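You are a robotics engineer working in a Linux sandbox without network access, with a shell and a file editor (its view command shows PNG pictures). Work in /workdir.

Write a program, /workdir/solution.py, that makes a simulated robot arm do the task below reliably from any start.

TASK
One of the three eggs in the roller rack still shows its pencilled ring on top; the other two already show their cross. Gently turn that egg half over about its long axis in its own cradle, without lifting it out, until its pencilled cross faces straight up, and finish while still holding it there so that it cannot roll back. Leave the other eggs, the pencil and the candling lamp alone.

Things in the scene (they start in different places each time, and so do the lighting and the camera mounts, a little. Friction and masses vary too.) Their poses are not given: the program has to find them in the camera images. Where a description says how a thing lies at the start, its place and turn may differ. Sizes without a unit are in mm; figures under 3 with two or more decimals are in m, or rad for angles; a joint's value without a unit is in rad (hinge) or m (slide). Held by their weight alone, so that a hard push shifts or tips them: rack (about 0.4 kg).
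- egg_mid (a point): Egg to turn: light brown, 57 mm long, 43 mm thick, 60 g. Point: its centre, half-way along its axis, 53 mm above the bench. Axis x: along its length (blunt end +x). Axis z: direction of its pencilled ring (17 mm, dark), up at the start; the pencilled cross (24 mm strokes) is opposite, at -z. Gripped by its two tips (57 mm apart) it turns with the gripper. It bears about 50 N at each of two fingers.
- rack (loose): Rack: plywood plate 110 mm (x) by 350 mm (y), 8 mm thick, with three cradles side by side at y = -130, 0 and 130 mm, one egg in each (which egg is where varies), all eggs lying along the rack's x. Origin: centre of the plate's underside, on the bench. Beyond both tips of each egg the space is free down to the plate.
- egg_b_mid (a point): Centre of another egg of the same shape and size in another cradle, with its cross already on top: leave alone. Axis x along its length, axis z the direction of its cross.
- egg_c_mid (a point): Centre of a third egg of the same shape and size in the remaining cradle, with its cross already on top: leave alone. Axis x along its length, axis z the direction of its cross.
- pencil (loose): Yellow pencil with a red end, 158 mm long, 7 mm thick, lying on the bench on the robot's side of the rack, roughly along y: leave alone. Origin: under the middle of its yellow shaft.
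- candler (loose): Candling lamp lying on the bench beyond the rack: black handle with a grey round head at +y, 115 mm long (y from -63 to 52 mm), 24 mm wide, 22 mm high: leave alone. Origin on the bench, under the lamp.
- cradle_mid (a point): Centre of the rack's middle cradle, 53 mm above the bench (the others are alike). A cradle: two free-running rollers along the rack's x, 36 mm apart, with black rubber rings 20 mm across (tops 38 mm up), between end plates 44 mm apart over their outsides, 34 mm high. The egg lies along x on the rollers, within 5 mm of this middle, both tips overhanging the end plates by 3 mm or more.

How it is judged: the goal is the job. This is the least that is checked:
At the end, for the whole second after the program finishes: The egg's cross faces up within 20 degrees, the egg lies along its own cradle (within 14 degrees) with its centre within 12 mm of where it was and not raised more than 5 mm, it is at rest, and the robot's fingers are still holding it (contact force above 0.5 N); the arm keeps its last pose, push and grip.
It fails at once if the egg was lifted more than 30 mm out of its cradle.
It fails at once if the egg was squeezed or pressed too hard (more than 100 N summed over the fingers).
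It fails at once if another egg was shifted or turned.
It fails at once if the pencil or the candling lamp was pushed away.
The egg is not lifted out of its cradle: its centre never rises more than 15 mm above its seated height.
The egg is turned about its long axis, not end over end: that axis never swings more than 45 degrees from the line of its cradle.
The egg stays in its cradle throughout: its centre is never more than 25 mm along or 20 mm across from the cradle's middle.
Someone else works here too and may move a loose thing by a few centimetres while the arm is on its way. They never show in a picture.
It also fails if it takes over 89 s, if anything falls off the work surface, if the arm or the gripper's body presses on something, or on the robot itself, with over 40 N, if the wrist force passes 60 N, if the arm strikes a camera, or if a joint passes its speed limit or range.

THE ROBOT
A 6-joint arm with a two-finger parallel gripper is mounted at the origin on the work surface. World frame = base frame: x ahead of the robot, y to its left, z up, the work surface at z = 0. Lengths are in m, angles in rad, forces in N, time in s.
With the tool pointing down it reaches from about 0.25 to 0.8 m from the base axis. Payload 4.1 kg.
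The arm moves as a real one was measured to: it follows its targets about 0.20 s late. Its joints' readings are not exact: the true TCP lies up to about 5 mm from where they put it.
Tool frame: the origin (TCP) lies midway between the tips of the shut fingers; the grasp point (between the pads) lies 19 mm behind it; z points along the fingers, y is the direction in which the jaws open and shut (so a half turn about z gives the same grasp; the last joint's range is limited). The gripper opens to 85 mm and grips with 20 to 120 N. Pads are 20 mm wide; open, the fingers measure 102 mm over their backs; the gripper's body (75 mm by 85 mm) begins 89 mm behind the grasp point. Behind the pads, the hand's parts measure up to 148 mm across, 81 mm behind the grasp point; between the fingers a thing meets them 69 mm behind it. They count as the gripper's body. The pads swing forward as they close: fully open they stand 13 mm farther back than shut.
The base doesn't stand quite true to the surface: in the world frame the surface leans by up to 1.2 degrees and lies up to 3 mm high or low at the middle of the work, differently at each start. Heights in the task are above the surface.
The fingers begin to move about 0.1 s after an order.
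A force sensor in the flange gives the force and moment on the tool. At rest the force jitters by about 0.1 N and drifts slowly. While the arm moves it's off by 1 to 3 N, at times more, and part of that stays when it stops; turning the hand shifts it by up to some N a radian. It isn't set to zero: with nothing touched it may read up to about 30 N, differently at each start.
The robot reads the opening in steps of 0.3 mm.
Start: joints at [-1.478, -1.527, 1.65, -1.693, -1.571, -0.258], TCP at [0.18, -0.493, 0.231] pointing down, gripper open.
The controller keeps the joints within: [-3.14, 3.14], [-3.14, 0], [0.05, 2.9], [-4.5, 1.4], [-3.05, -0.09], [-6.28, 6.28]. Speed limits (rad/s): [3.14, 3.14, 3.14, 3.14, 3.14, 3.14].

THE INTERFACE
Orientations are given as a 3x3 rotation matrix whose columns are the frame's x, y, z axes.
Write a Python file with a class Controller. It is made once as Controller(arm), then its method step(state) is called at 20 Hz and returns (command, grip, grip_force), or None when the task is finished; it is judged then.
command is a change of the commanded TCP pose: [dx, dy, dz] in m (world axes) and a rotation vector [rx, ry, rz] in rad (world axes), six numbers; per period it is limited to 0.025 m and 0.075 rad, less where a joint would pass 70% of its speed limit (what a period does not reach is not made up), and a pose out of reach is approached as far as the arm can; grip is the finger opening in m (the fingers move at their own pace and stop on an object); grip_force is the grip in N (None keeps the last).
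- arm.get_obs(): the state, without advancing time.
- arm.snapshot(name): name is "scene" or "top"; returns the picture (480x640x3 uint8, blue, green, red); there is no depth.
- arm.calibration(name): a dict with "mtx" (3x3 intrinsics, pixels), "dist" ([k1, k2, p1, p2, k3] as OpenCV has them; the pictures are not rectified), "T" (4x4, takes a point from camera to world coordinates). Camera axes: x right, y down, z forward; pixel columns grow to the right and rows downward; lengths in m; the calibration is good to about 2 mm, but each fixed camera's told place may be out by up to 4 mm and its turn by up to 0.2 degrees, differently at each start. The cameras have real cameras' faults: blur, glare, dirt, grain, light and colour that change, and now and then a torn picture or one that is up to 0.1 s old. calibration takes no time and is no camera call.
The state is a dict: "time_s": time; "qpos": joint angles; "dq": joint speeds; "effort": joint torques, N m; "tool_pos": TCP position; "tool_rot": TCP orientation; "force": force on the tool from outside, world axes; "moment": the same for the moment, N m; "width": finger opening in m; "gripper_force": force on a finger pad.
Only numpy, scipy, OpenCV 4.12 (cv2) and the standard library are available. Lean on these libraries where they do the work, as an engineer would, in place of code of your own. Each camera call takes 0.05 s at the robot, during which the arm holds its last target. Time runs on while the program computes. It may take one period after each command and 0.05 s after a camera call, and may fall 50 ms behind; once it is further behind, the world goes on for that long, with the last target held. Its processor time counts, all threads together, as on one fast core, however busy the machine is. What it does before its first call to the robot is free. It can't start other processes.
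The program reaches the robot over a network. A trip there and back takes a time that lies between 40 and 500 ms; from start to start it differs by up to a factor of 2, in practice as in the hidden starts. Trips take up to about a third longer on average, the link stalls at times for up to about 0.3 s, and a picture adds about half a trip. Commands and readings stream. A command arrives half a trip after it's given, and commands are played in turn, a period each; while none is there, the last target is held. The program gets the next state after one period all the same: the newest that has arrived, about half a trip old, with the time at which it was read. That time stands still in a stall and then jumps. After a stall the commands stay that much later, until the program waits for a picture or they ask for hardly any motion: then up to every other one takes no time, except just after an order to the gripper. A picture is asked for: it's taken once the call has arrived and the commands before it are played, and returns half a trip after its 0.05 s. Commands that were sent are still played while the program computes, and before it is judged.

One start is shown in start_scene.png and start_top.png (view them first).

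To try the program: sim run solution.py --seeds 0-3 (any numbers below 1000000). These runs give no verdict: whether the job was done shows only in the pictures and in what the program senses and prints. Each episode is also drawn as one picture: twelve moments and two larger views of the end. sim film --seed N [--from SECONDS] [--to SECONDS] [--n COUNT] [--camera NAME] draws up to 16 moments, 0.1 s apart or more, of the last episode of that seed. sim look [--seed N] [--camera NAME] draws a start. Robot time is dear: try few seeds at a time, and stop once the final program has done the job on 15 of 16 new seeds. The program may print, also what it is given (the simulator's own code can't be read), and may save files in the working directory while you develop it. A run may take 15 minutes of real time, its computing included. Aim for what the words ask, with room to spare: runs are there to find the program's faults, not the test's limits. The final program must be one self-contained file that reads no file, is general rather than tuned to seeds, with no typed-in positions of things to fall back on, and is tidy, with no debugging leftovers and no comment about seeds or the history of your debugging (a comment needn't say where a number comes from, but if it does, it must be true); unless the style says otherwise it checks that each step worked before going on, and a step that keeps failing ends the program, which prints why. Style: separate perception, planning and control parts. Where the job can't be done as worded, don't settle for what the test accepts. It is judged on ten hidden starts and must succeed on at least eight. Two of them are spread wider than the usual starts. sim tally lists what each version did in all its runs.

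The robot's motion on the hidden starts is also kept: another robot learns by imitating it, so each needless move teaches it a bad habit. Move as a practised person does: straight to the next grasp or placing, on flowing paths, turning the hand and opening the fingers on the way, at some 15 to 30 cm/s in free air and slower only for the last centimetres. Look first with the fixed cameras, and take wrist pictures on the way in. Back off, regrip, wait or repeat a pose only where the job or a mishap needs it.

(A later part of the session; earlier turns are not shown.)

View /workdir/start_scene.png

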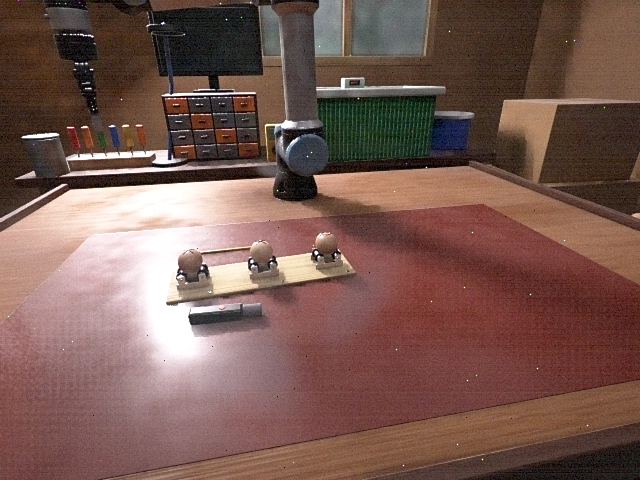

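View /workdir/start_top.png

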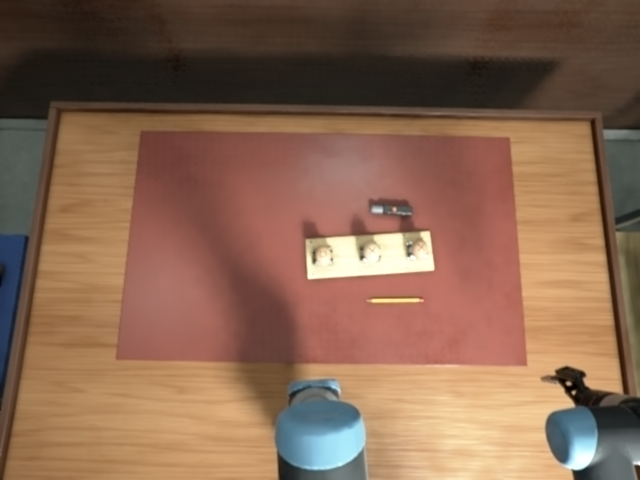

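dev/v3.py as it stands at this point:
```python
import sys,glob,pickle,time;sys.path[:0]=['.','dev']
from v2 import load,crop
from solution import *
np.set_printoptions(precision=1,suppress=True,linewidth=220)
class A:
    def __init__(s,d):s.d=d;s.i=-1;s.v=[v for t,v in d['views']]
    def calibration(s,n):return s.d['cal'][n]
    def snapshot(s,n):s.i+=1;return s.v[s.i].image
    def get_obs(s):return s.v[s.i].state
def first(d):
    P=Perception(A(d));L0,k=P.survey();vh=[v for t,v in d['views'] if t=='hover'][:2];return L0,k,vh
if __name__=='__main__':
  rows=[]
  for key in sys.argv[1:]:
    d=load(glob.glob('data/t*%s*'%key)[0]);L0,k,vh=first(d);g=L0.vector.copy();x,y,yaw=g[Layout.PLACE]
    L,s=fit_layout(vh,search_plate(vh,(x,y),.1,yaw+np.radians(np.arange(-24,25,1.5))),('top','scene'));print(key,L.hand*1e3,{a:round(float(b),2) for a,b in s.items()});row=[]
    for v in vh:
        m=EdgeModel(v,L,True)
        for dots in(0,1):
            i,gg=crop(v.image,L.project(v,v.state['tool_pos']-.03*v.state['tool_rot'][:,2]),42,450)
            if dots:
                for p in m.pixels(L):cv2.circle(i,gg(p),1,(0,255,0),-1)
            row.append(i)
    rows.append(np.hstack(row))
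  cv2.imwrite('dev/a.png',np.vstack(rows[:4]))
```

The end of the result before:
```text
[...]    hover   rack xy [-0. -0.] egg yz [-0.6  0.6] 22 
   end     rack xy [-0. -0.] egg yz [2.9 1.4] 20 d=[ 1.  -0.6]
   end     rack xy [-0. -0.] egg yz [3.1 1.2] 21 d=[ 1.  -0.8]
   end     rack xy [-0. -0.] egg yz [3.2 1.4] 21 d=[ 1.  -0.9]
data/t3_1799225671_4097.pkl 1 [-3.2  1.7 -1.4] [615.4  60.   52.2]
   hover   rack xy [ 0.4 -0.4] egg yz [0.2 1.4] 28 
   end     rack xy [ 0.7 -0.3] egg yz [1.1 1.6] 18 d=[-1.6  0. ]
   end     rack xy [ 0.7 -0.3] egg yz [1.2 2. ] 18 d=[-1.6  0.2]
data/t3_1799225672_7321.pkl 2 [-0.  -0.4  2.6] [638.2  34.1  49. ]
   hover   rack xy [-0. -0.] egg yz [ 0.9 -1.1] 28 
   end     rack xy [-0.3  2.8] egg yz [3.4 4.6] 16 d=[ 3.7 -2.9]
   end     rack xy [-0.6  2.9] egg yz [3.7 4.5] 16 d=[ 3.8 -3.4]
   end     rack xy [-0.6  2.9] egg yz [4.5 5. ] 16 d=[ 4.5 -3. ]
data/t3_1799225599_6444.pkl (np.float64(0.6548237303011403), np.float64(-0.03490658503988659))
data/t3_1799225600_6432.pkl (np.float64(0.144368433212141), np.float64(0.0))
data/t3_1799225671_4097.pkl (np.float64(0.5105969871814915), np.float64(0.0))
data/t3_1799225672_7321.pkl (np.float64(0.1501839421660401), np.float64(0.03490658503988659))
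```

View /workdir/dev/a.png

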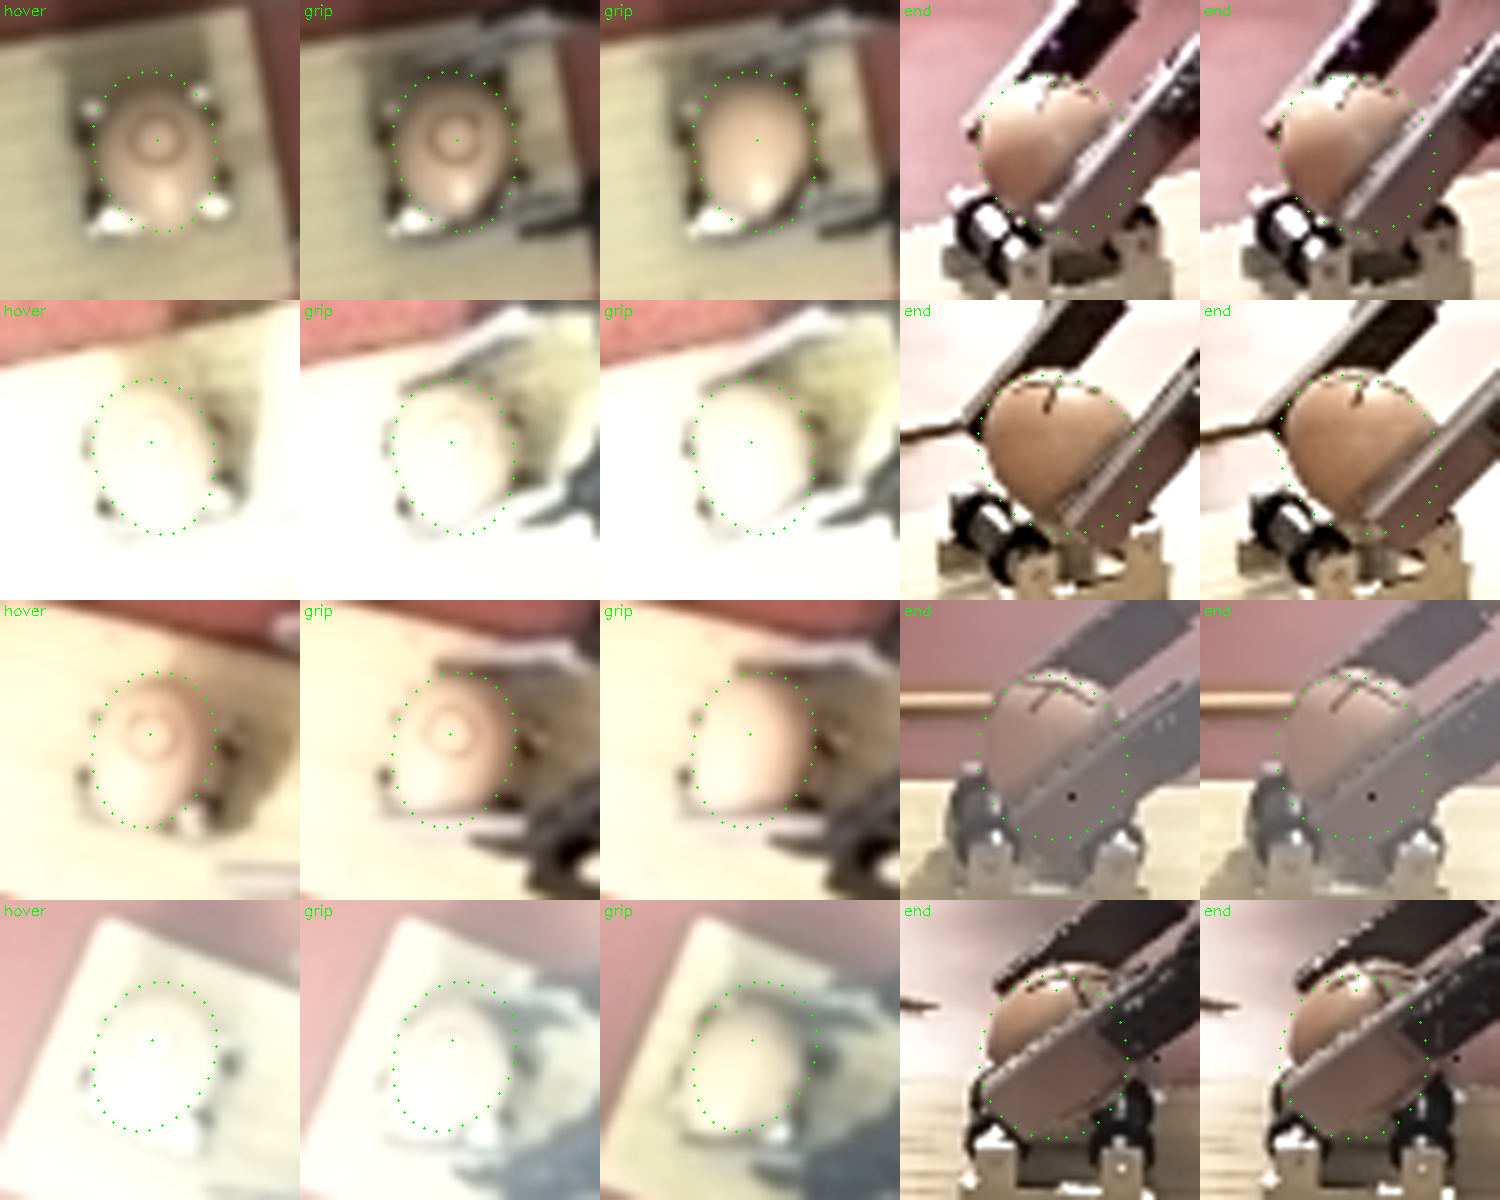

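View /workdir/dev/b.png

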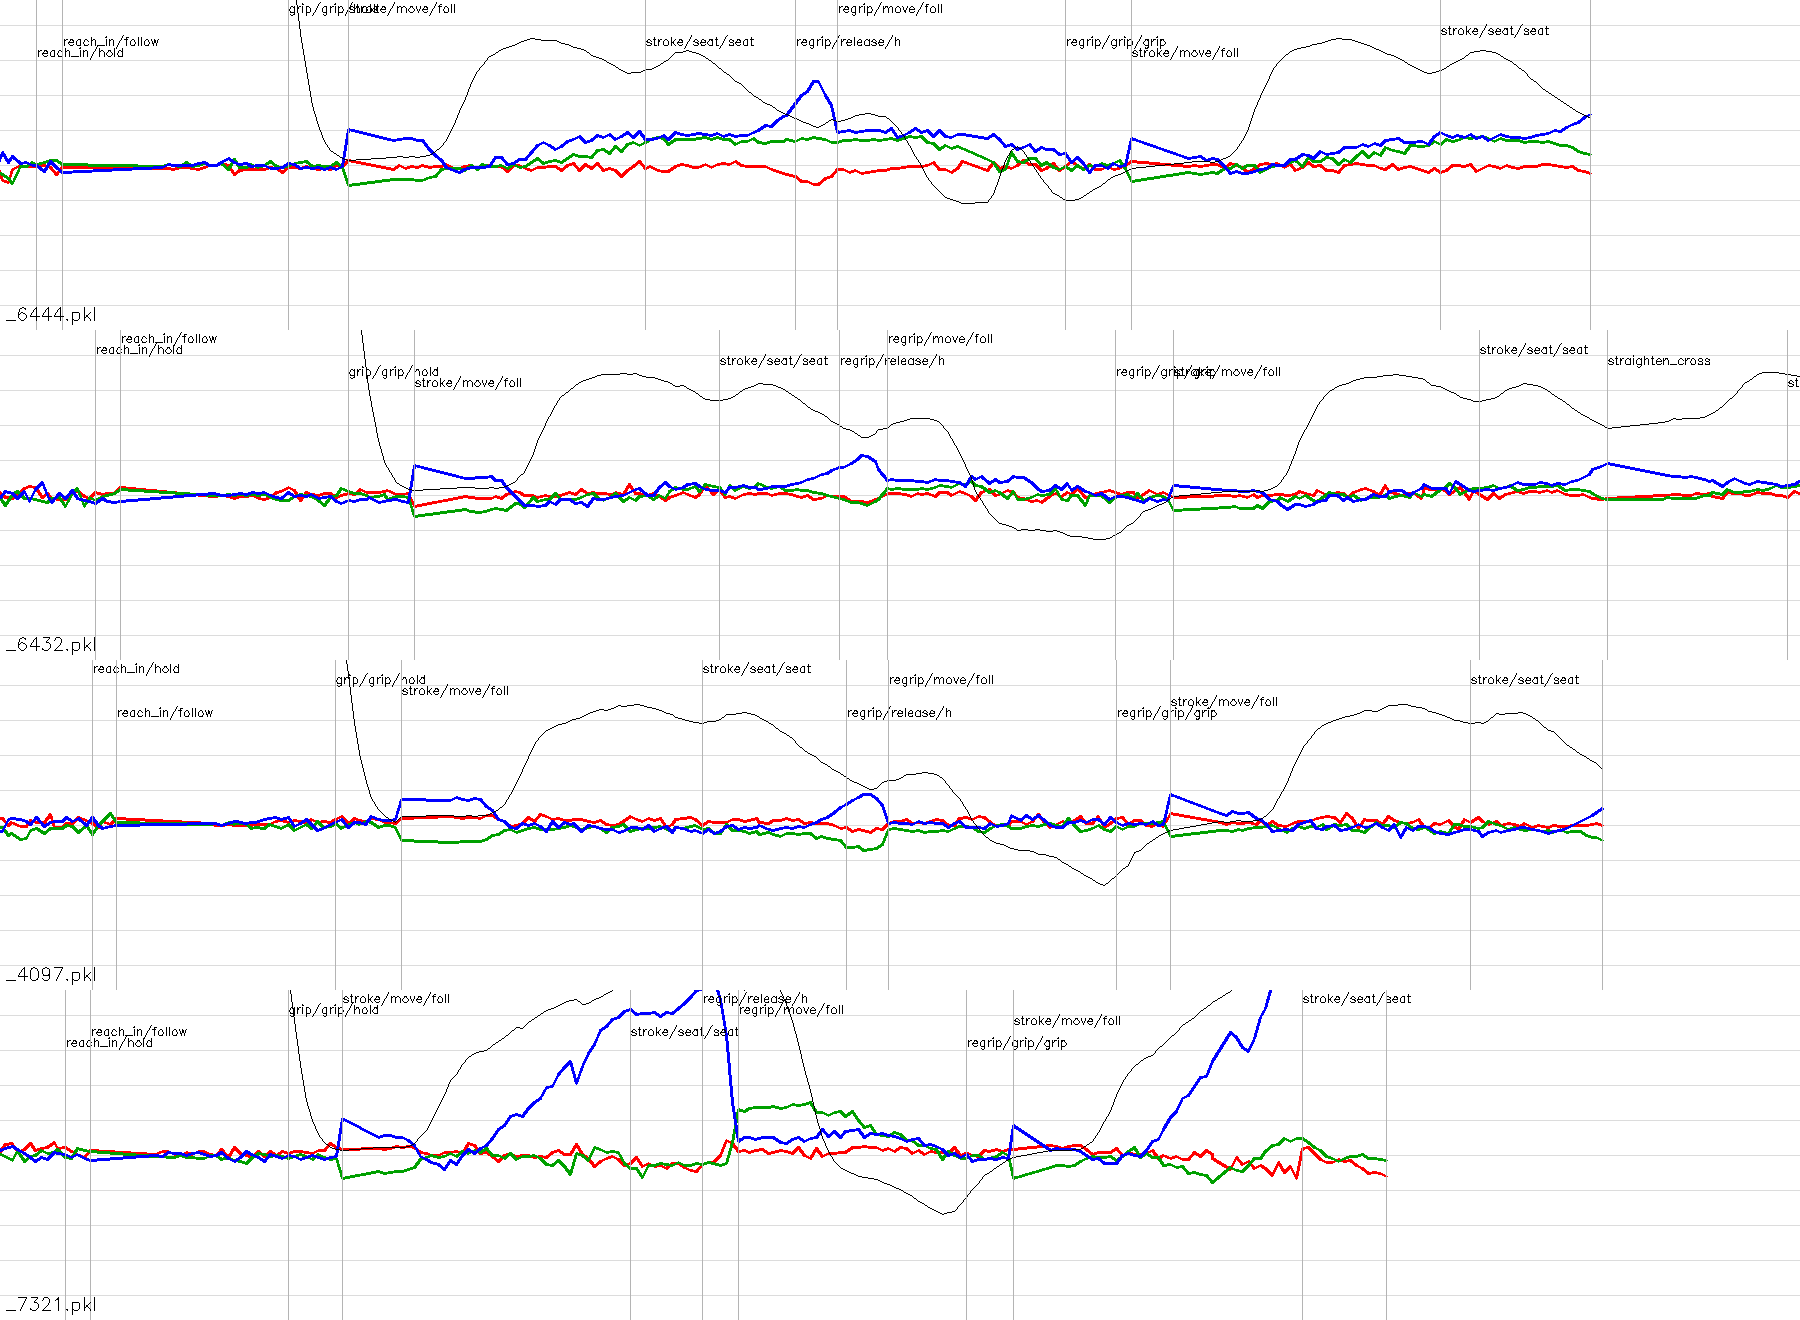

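```bash
cd /workdir; python3 dev/v3.py _7321 _4097; python3 - <<'E'
import sys,glob;sys.path[:0]=['.','dev']
from v3 import *
d=load(glob.glob('data/t3*7321*')[0]);vh=[v for t,v in d['views'] if t=='hover'][:2]
cv2.imwrite('dev/b.png',np.hstack([crop(v.image,v.camera.project(v.state['tool_pos']-.05*v.state['tool_rot'][:,2]),r,900)[0] for v,r in zip(vh,(80,90))]))
E
```

View /workdir/dev/a.png

View /workdir/dev/b.png

```text
_7321 [-0.  -0.4  2.6] {('top', 'plate'): 0.71, ('top', 'pads'): 0.47, ('scene', 'plate'): 0.9, ('scene', 'pads'): 0.58}
_4097 [-3.2  1.7 -1.4] {('top', 'plate'): 1.0, ('top', 'pads'): 0.73, ('scene', 'plate'): 0.79, ('scene', 'pads'): 0.81}
```

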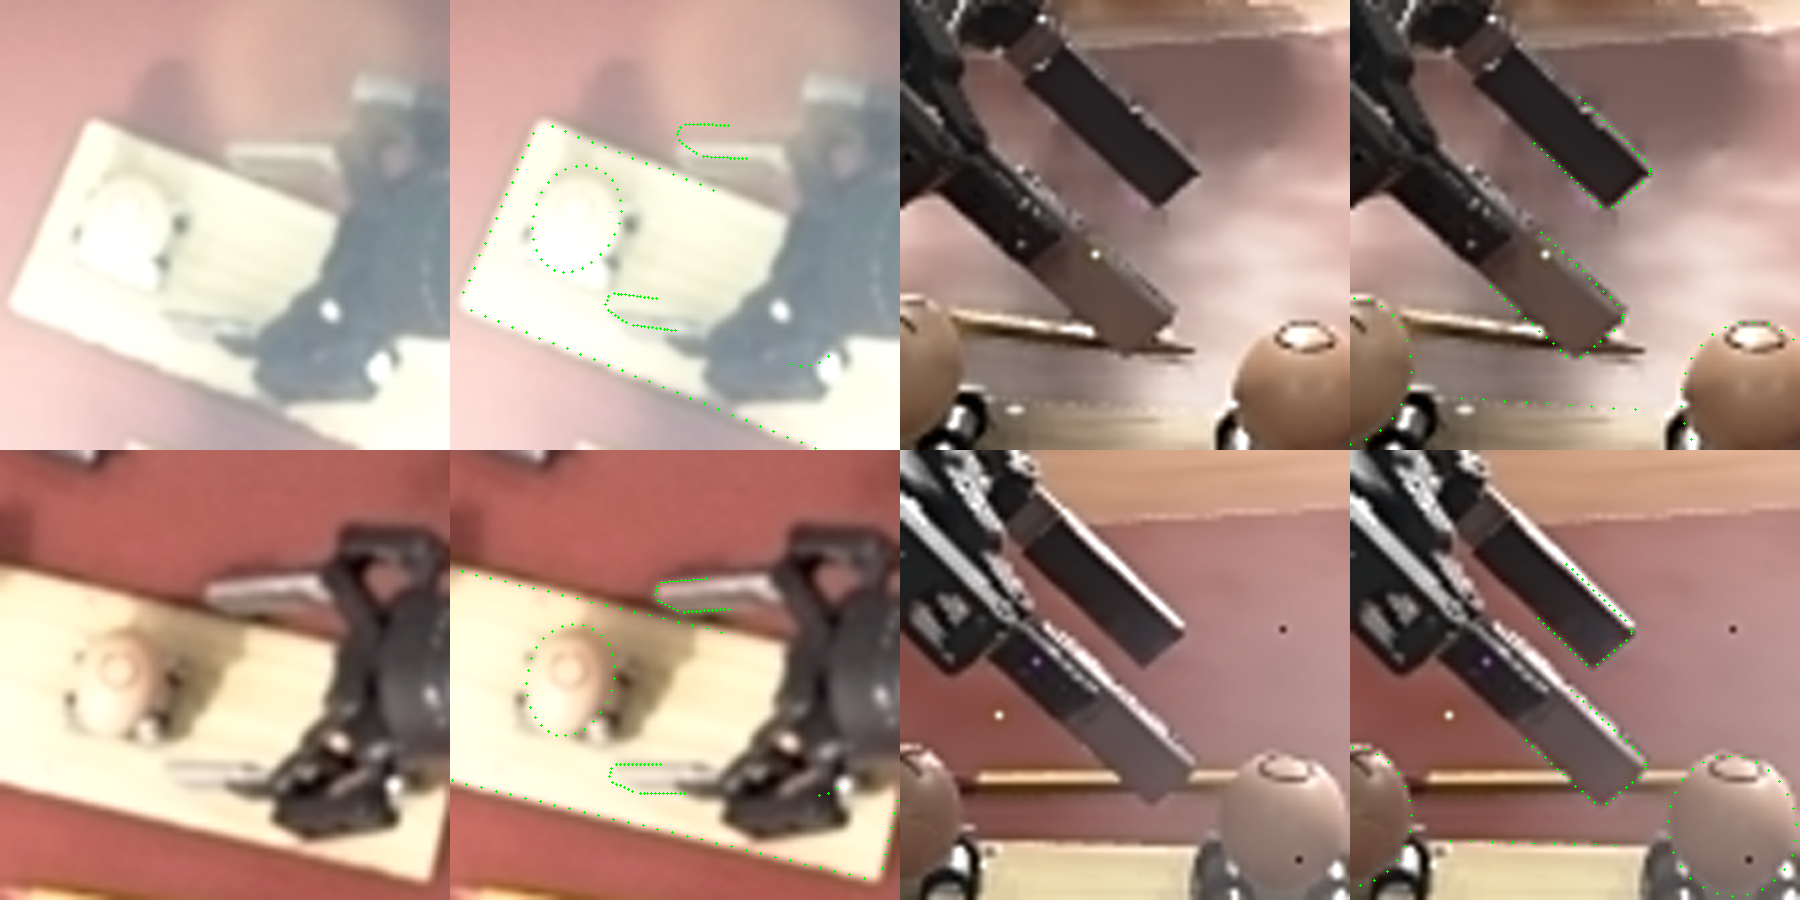

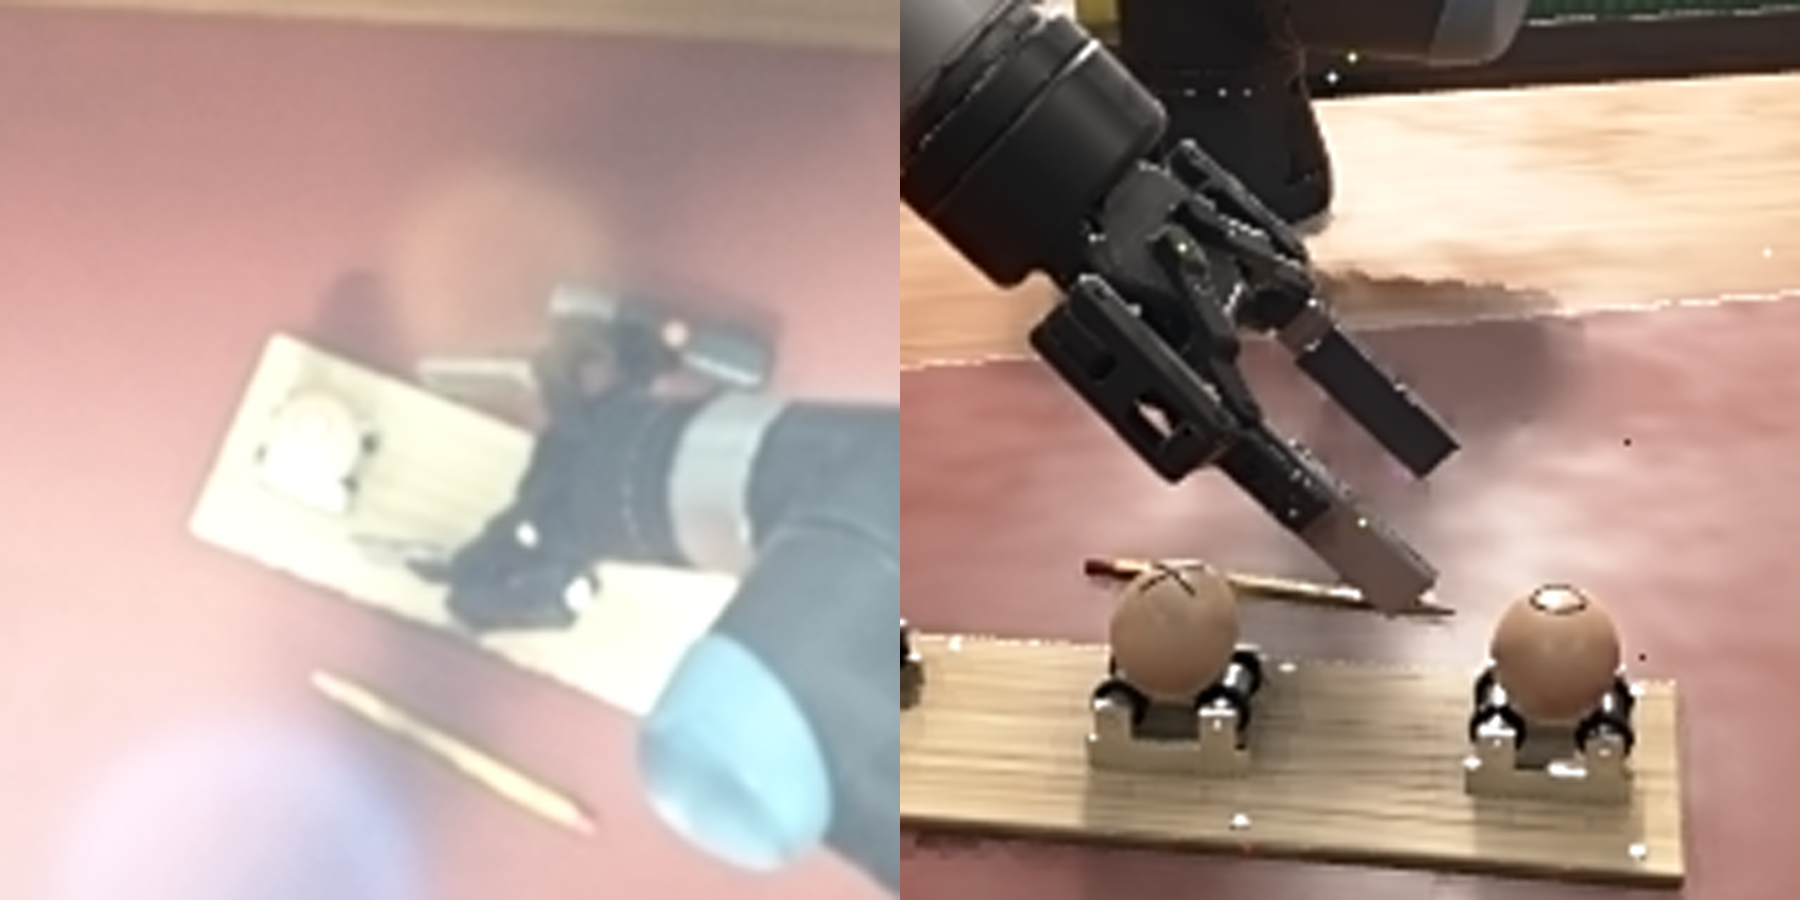

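```bash
cd /workdir; cat > dev/e9.py <<'E'
import sys,glob;sys.path[:0]=['.','dev']
from v3 import *
F=sorted(glob.glob('data/t[23]_*')+glob.glob('data/old/t3_*'));acc={'top':[],'scene':[]}
for f in F:
    if '7321' in f:continue
    d=load(f);L0,k,vh=first(d);x,y,yaw=L0.vector[Layout.PLACE];L,s=fit_layout(vh,search_plate(vh,(x,y),.1,yaw+np.radians(np.arange(-24,25,1.5))),('top','scene'))
    for v in vh:
        R=v.state['tool_rot'];p=v.state['tool_pos']+L.hand;a=R[:,2];side=unit(np.cross(a,L.eye(v)-p))
        Z,S=np.meshgrid(np.arange(0,.3,.0005),np.arange(-.09,.09,.0005));P=p-Z[...,None]*a+S[...,None]*side
        acc[v.name].append(cv2.remap(v.image,L.project(v,P).astype(np.float32),None,cv2.INTER_CUBIC).astype(np.float32))
o=[]
for n in acc:
    A=np.array(acc[n]);G=np.array([np.linalg.norm(cv2.Sobel(cv2.GaussianBlur(a,(0,0),1.5),-1,0,1),axis=2) for a in A]);G=(G/(G+25)).mean(0)
    im=np.hstack([A.mean(0),np.repeat(G[...,None],3,2)*330]).clip(0,255).astype(np.uint8);im=cv2.resize(im,None,fx=1.5,fy=1.5)
    for z in range(0,300,20):cv2.putText(im,str(z),(z*3,12),0,.4,(0,255,0));cv2.line(im,(z*3,0),(z*3,20),(0,255,0))
    o.append(im)
    for z in range(110,280,10):
        g=G[:,z*2-6:z*2+6].mean(1);i=g[80:130].argmax()+80;j=g[230:280].argmax()+230;print(n,z,i/2-90,j/2-90,g[[i,j]].round(2).tolist())
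cv2.imwrite('dev/a.png',np.vstack(o))
E
python3 dev/e9.py
```

View /workdir/dev/a.png

```text
top 110 -31.5 29.5 [0.7599999904632568, 0.6200000047683716]
top 120 -39.0 43.5 [0.6700000166893005, 0.550000011920929]
top 130 -34.5 35.5 [0.6299999952316284, 0.6800000071525574]
top 140 -40.0 39.0 [0.6399999856948853, 0.6800000071525574]
top 150 -36.0 42.5 [0.6800000071525574, 0.5299999713897705]
top 160 -35.0 35.5 [0.7300000190734863, 0.5]
top 170 -34.5 36.5 [0.75, 0.699999988079071]
top 180 -34.5 37.5 [0.6800000071525574, 0.75]
top 190 -34.0 37.0 [0.7099999785423279, 0.7799999713897705]
top 200 -36.0 38.0 [0.5400000214576721, 0.75]
top 210 -37.0 37.5 [0.47999998927116394, 0.6000000238418579]
top 220 -25.5 38.5 [0.41999998688697815, 0.5799999833106995]
top 230 -25.5 38.0 [0.5299999713897705, 0.5799999833106995]
top 240 -28.0 38.5 [0.5099999904632568, 0.6000000238418579]
top 250 -31.0 36.5 [0.36000001430511475, 0.7200000286102295]
top 260 -44.0 37.5 [0.3100000023841858, 0.7300000190734863]
top 270 -25.5 37.5 [0.3499999940395355, 0.75]
scene 110 -31.0 37.0 [0.5600000023841858, 0.47999998927116394]
scene 120 -44.0 29.0 [0.5899999737739563, 0.4300000071525574]
scene 130 -29.0 29.0 [0.699999988079071, 0.4699999988079071]
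scene 140 -25.5 28.5 [0.699999988079071, 0.44999998807907104]
scene 150 -40.0 26.0 [0.6100000143051147, 0.4300000071525574]
scene 160 -35.5 35.5 [0.6899999976158142, 0.6700000166893005]
scene 170 -37.5 37.5 [0.8399999737739563, 0.8999999761581421]
scene 180 -37.5 37.5 [0.8299999833106995, 0.8899999856948853]
scene 190 -37.5 37.5 [0.8700000047683716, 0.8299999833106995]
scene 200 -37.5 38.0 [0.8299999833106995, 0.7799999713897705]
scene 210 -36.5 37.5 [0.7599999904632568, 0.6800000071525574]
scene 220 -37.5 37.0 [0.7699999809265137, 0.7599999904632568]
scene 230 -38.5 37.5 [0.800000011920929, 0.7400000095367432]
scene 240 -38.0 40.5 [0.7900000214576721, 0.5899999737739563]
scene 250 -38.5 38.5 [0.7599999904632568, 0.6200000047683716]
scene 260 -38.5 38.0 [0.8100000023841858, 0.5600000023841858]
scene 270 -37.5 38.5 [0.7699999809265137, 0.6200000047683716]
```

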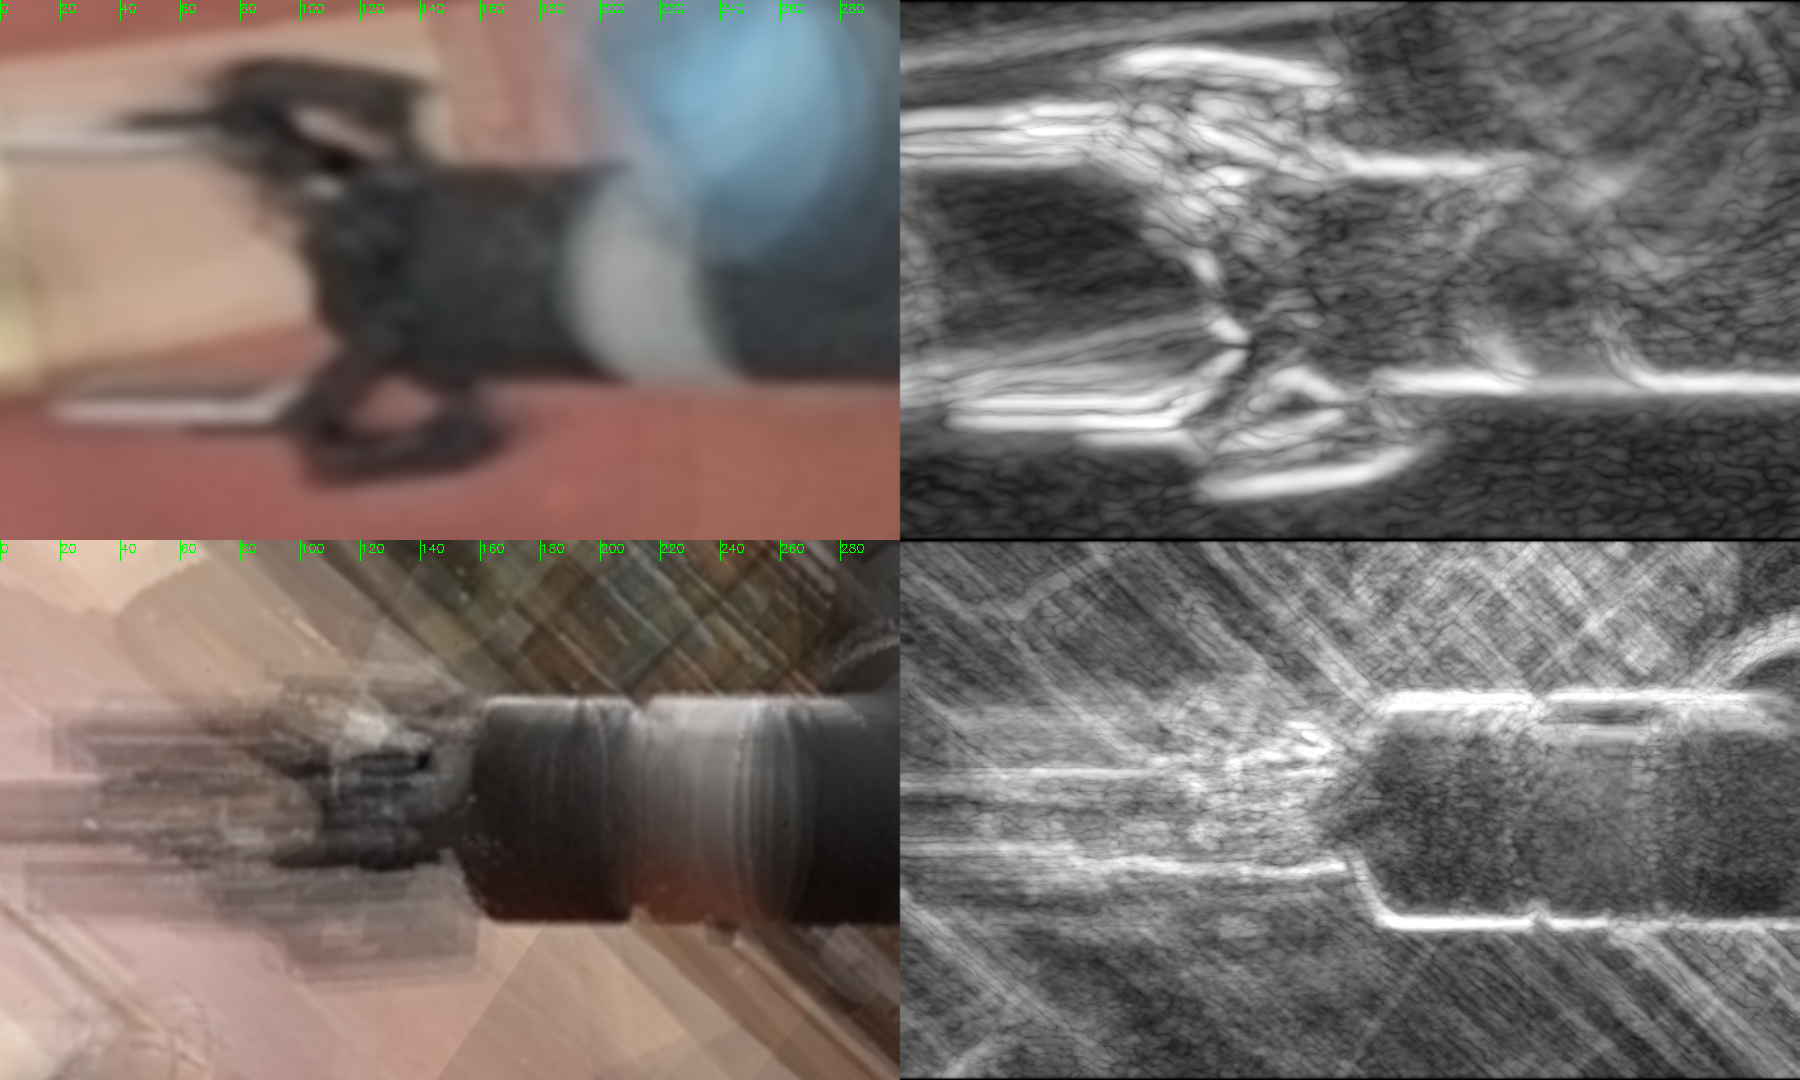

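```bash
cd /workdir; cat > dev/e10.py <<'E'
import sys,glob;sys.path[:0]=['.','dev']
from v3 import *
from scipy.optimize import minimize
F=sorted(glob.glob('data/t[23]_*')+glob.glob('data/old/t3_*'));D=[]
for f in F:
    if '7321' in f:continue
    d=load(f);L0,k,vh=first(d);x,y,yaw=L0.vector[Layout.PLACE];L,s=fit_layout(vh,search_plate(vh,(x,y),.1,yaw+np.radians(np.arange(-24,25,1.5))),('top','scene'));D.append((L,vh[0],cv2.GaussianBlur(vh[0].image.astype(np.float32),(0,0),.6)))
def sc(p,s):
    y0,y1,w=p*1e-3;t=0
    for L,v,im in D:
        R=v.state['tool_rot'];o=v.state['tool_pos']+L.hand;eye=(L.eye(v)-o)@R
        a,b=np.array([0,s*y0,-.105]),np.array([0,s*y1,-.145]);n=unit(np.cross(b-a,eye-a));n*=np.sign(n[1]*s)
        P=np.linspace(a,b,10)+[w*np.sign(n[0]),0,0]
        g=[cv2.remap(im,L.project(v,(P+n*e)@R.T+o)[None].astype(np.float32),None,cv2.INTER_CUBIC)[0].mean(1) for e in(.001,-.001)];t+=np.sqrt(np.maximum(g[0]-g[1],0)).mean()
    return t/len(D)
for s in(-1,1):
    r=sorted(((sc(np.array(p,float),s),p) for p in product(range(69,77),range(62,72),(10,13,16,19))),reverse=True);print(s,[(round(float(a),2),p) for a,p in r[:6]])
E
python3 dev/e10.py
```

```text
-1 [(4.49, (74, 69, 10)), (4.47, (73, 68, 13)), (4.46, (74, 70, 10)), (4.45, (75, 69, 10)), (4.44, (73, 69, 13)), (4.44, (73, 70, 10))]
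1 [(4.99, (70, 62, 16)), (4.97, (70, 63, 16)), (4.95, (71, 64, 13)), (4.94, (71, 62, 16)), (4.94, (69, 63, 16)), (4.93, (69, 62, 19))]
```

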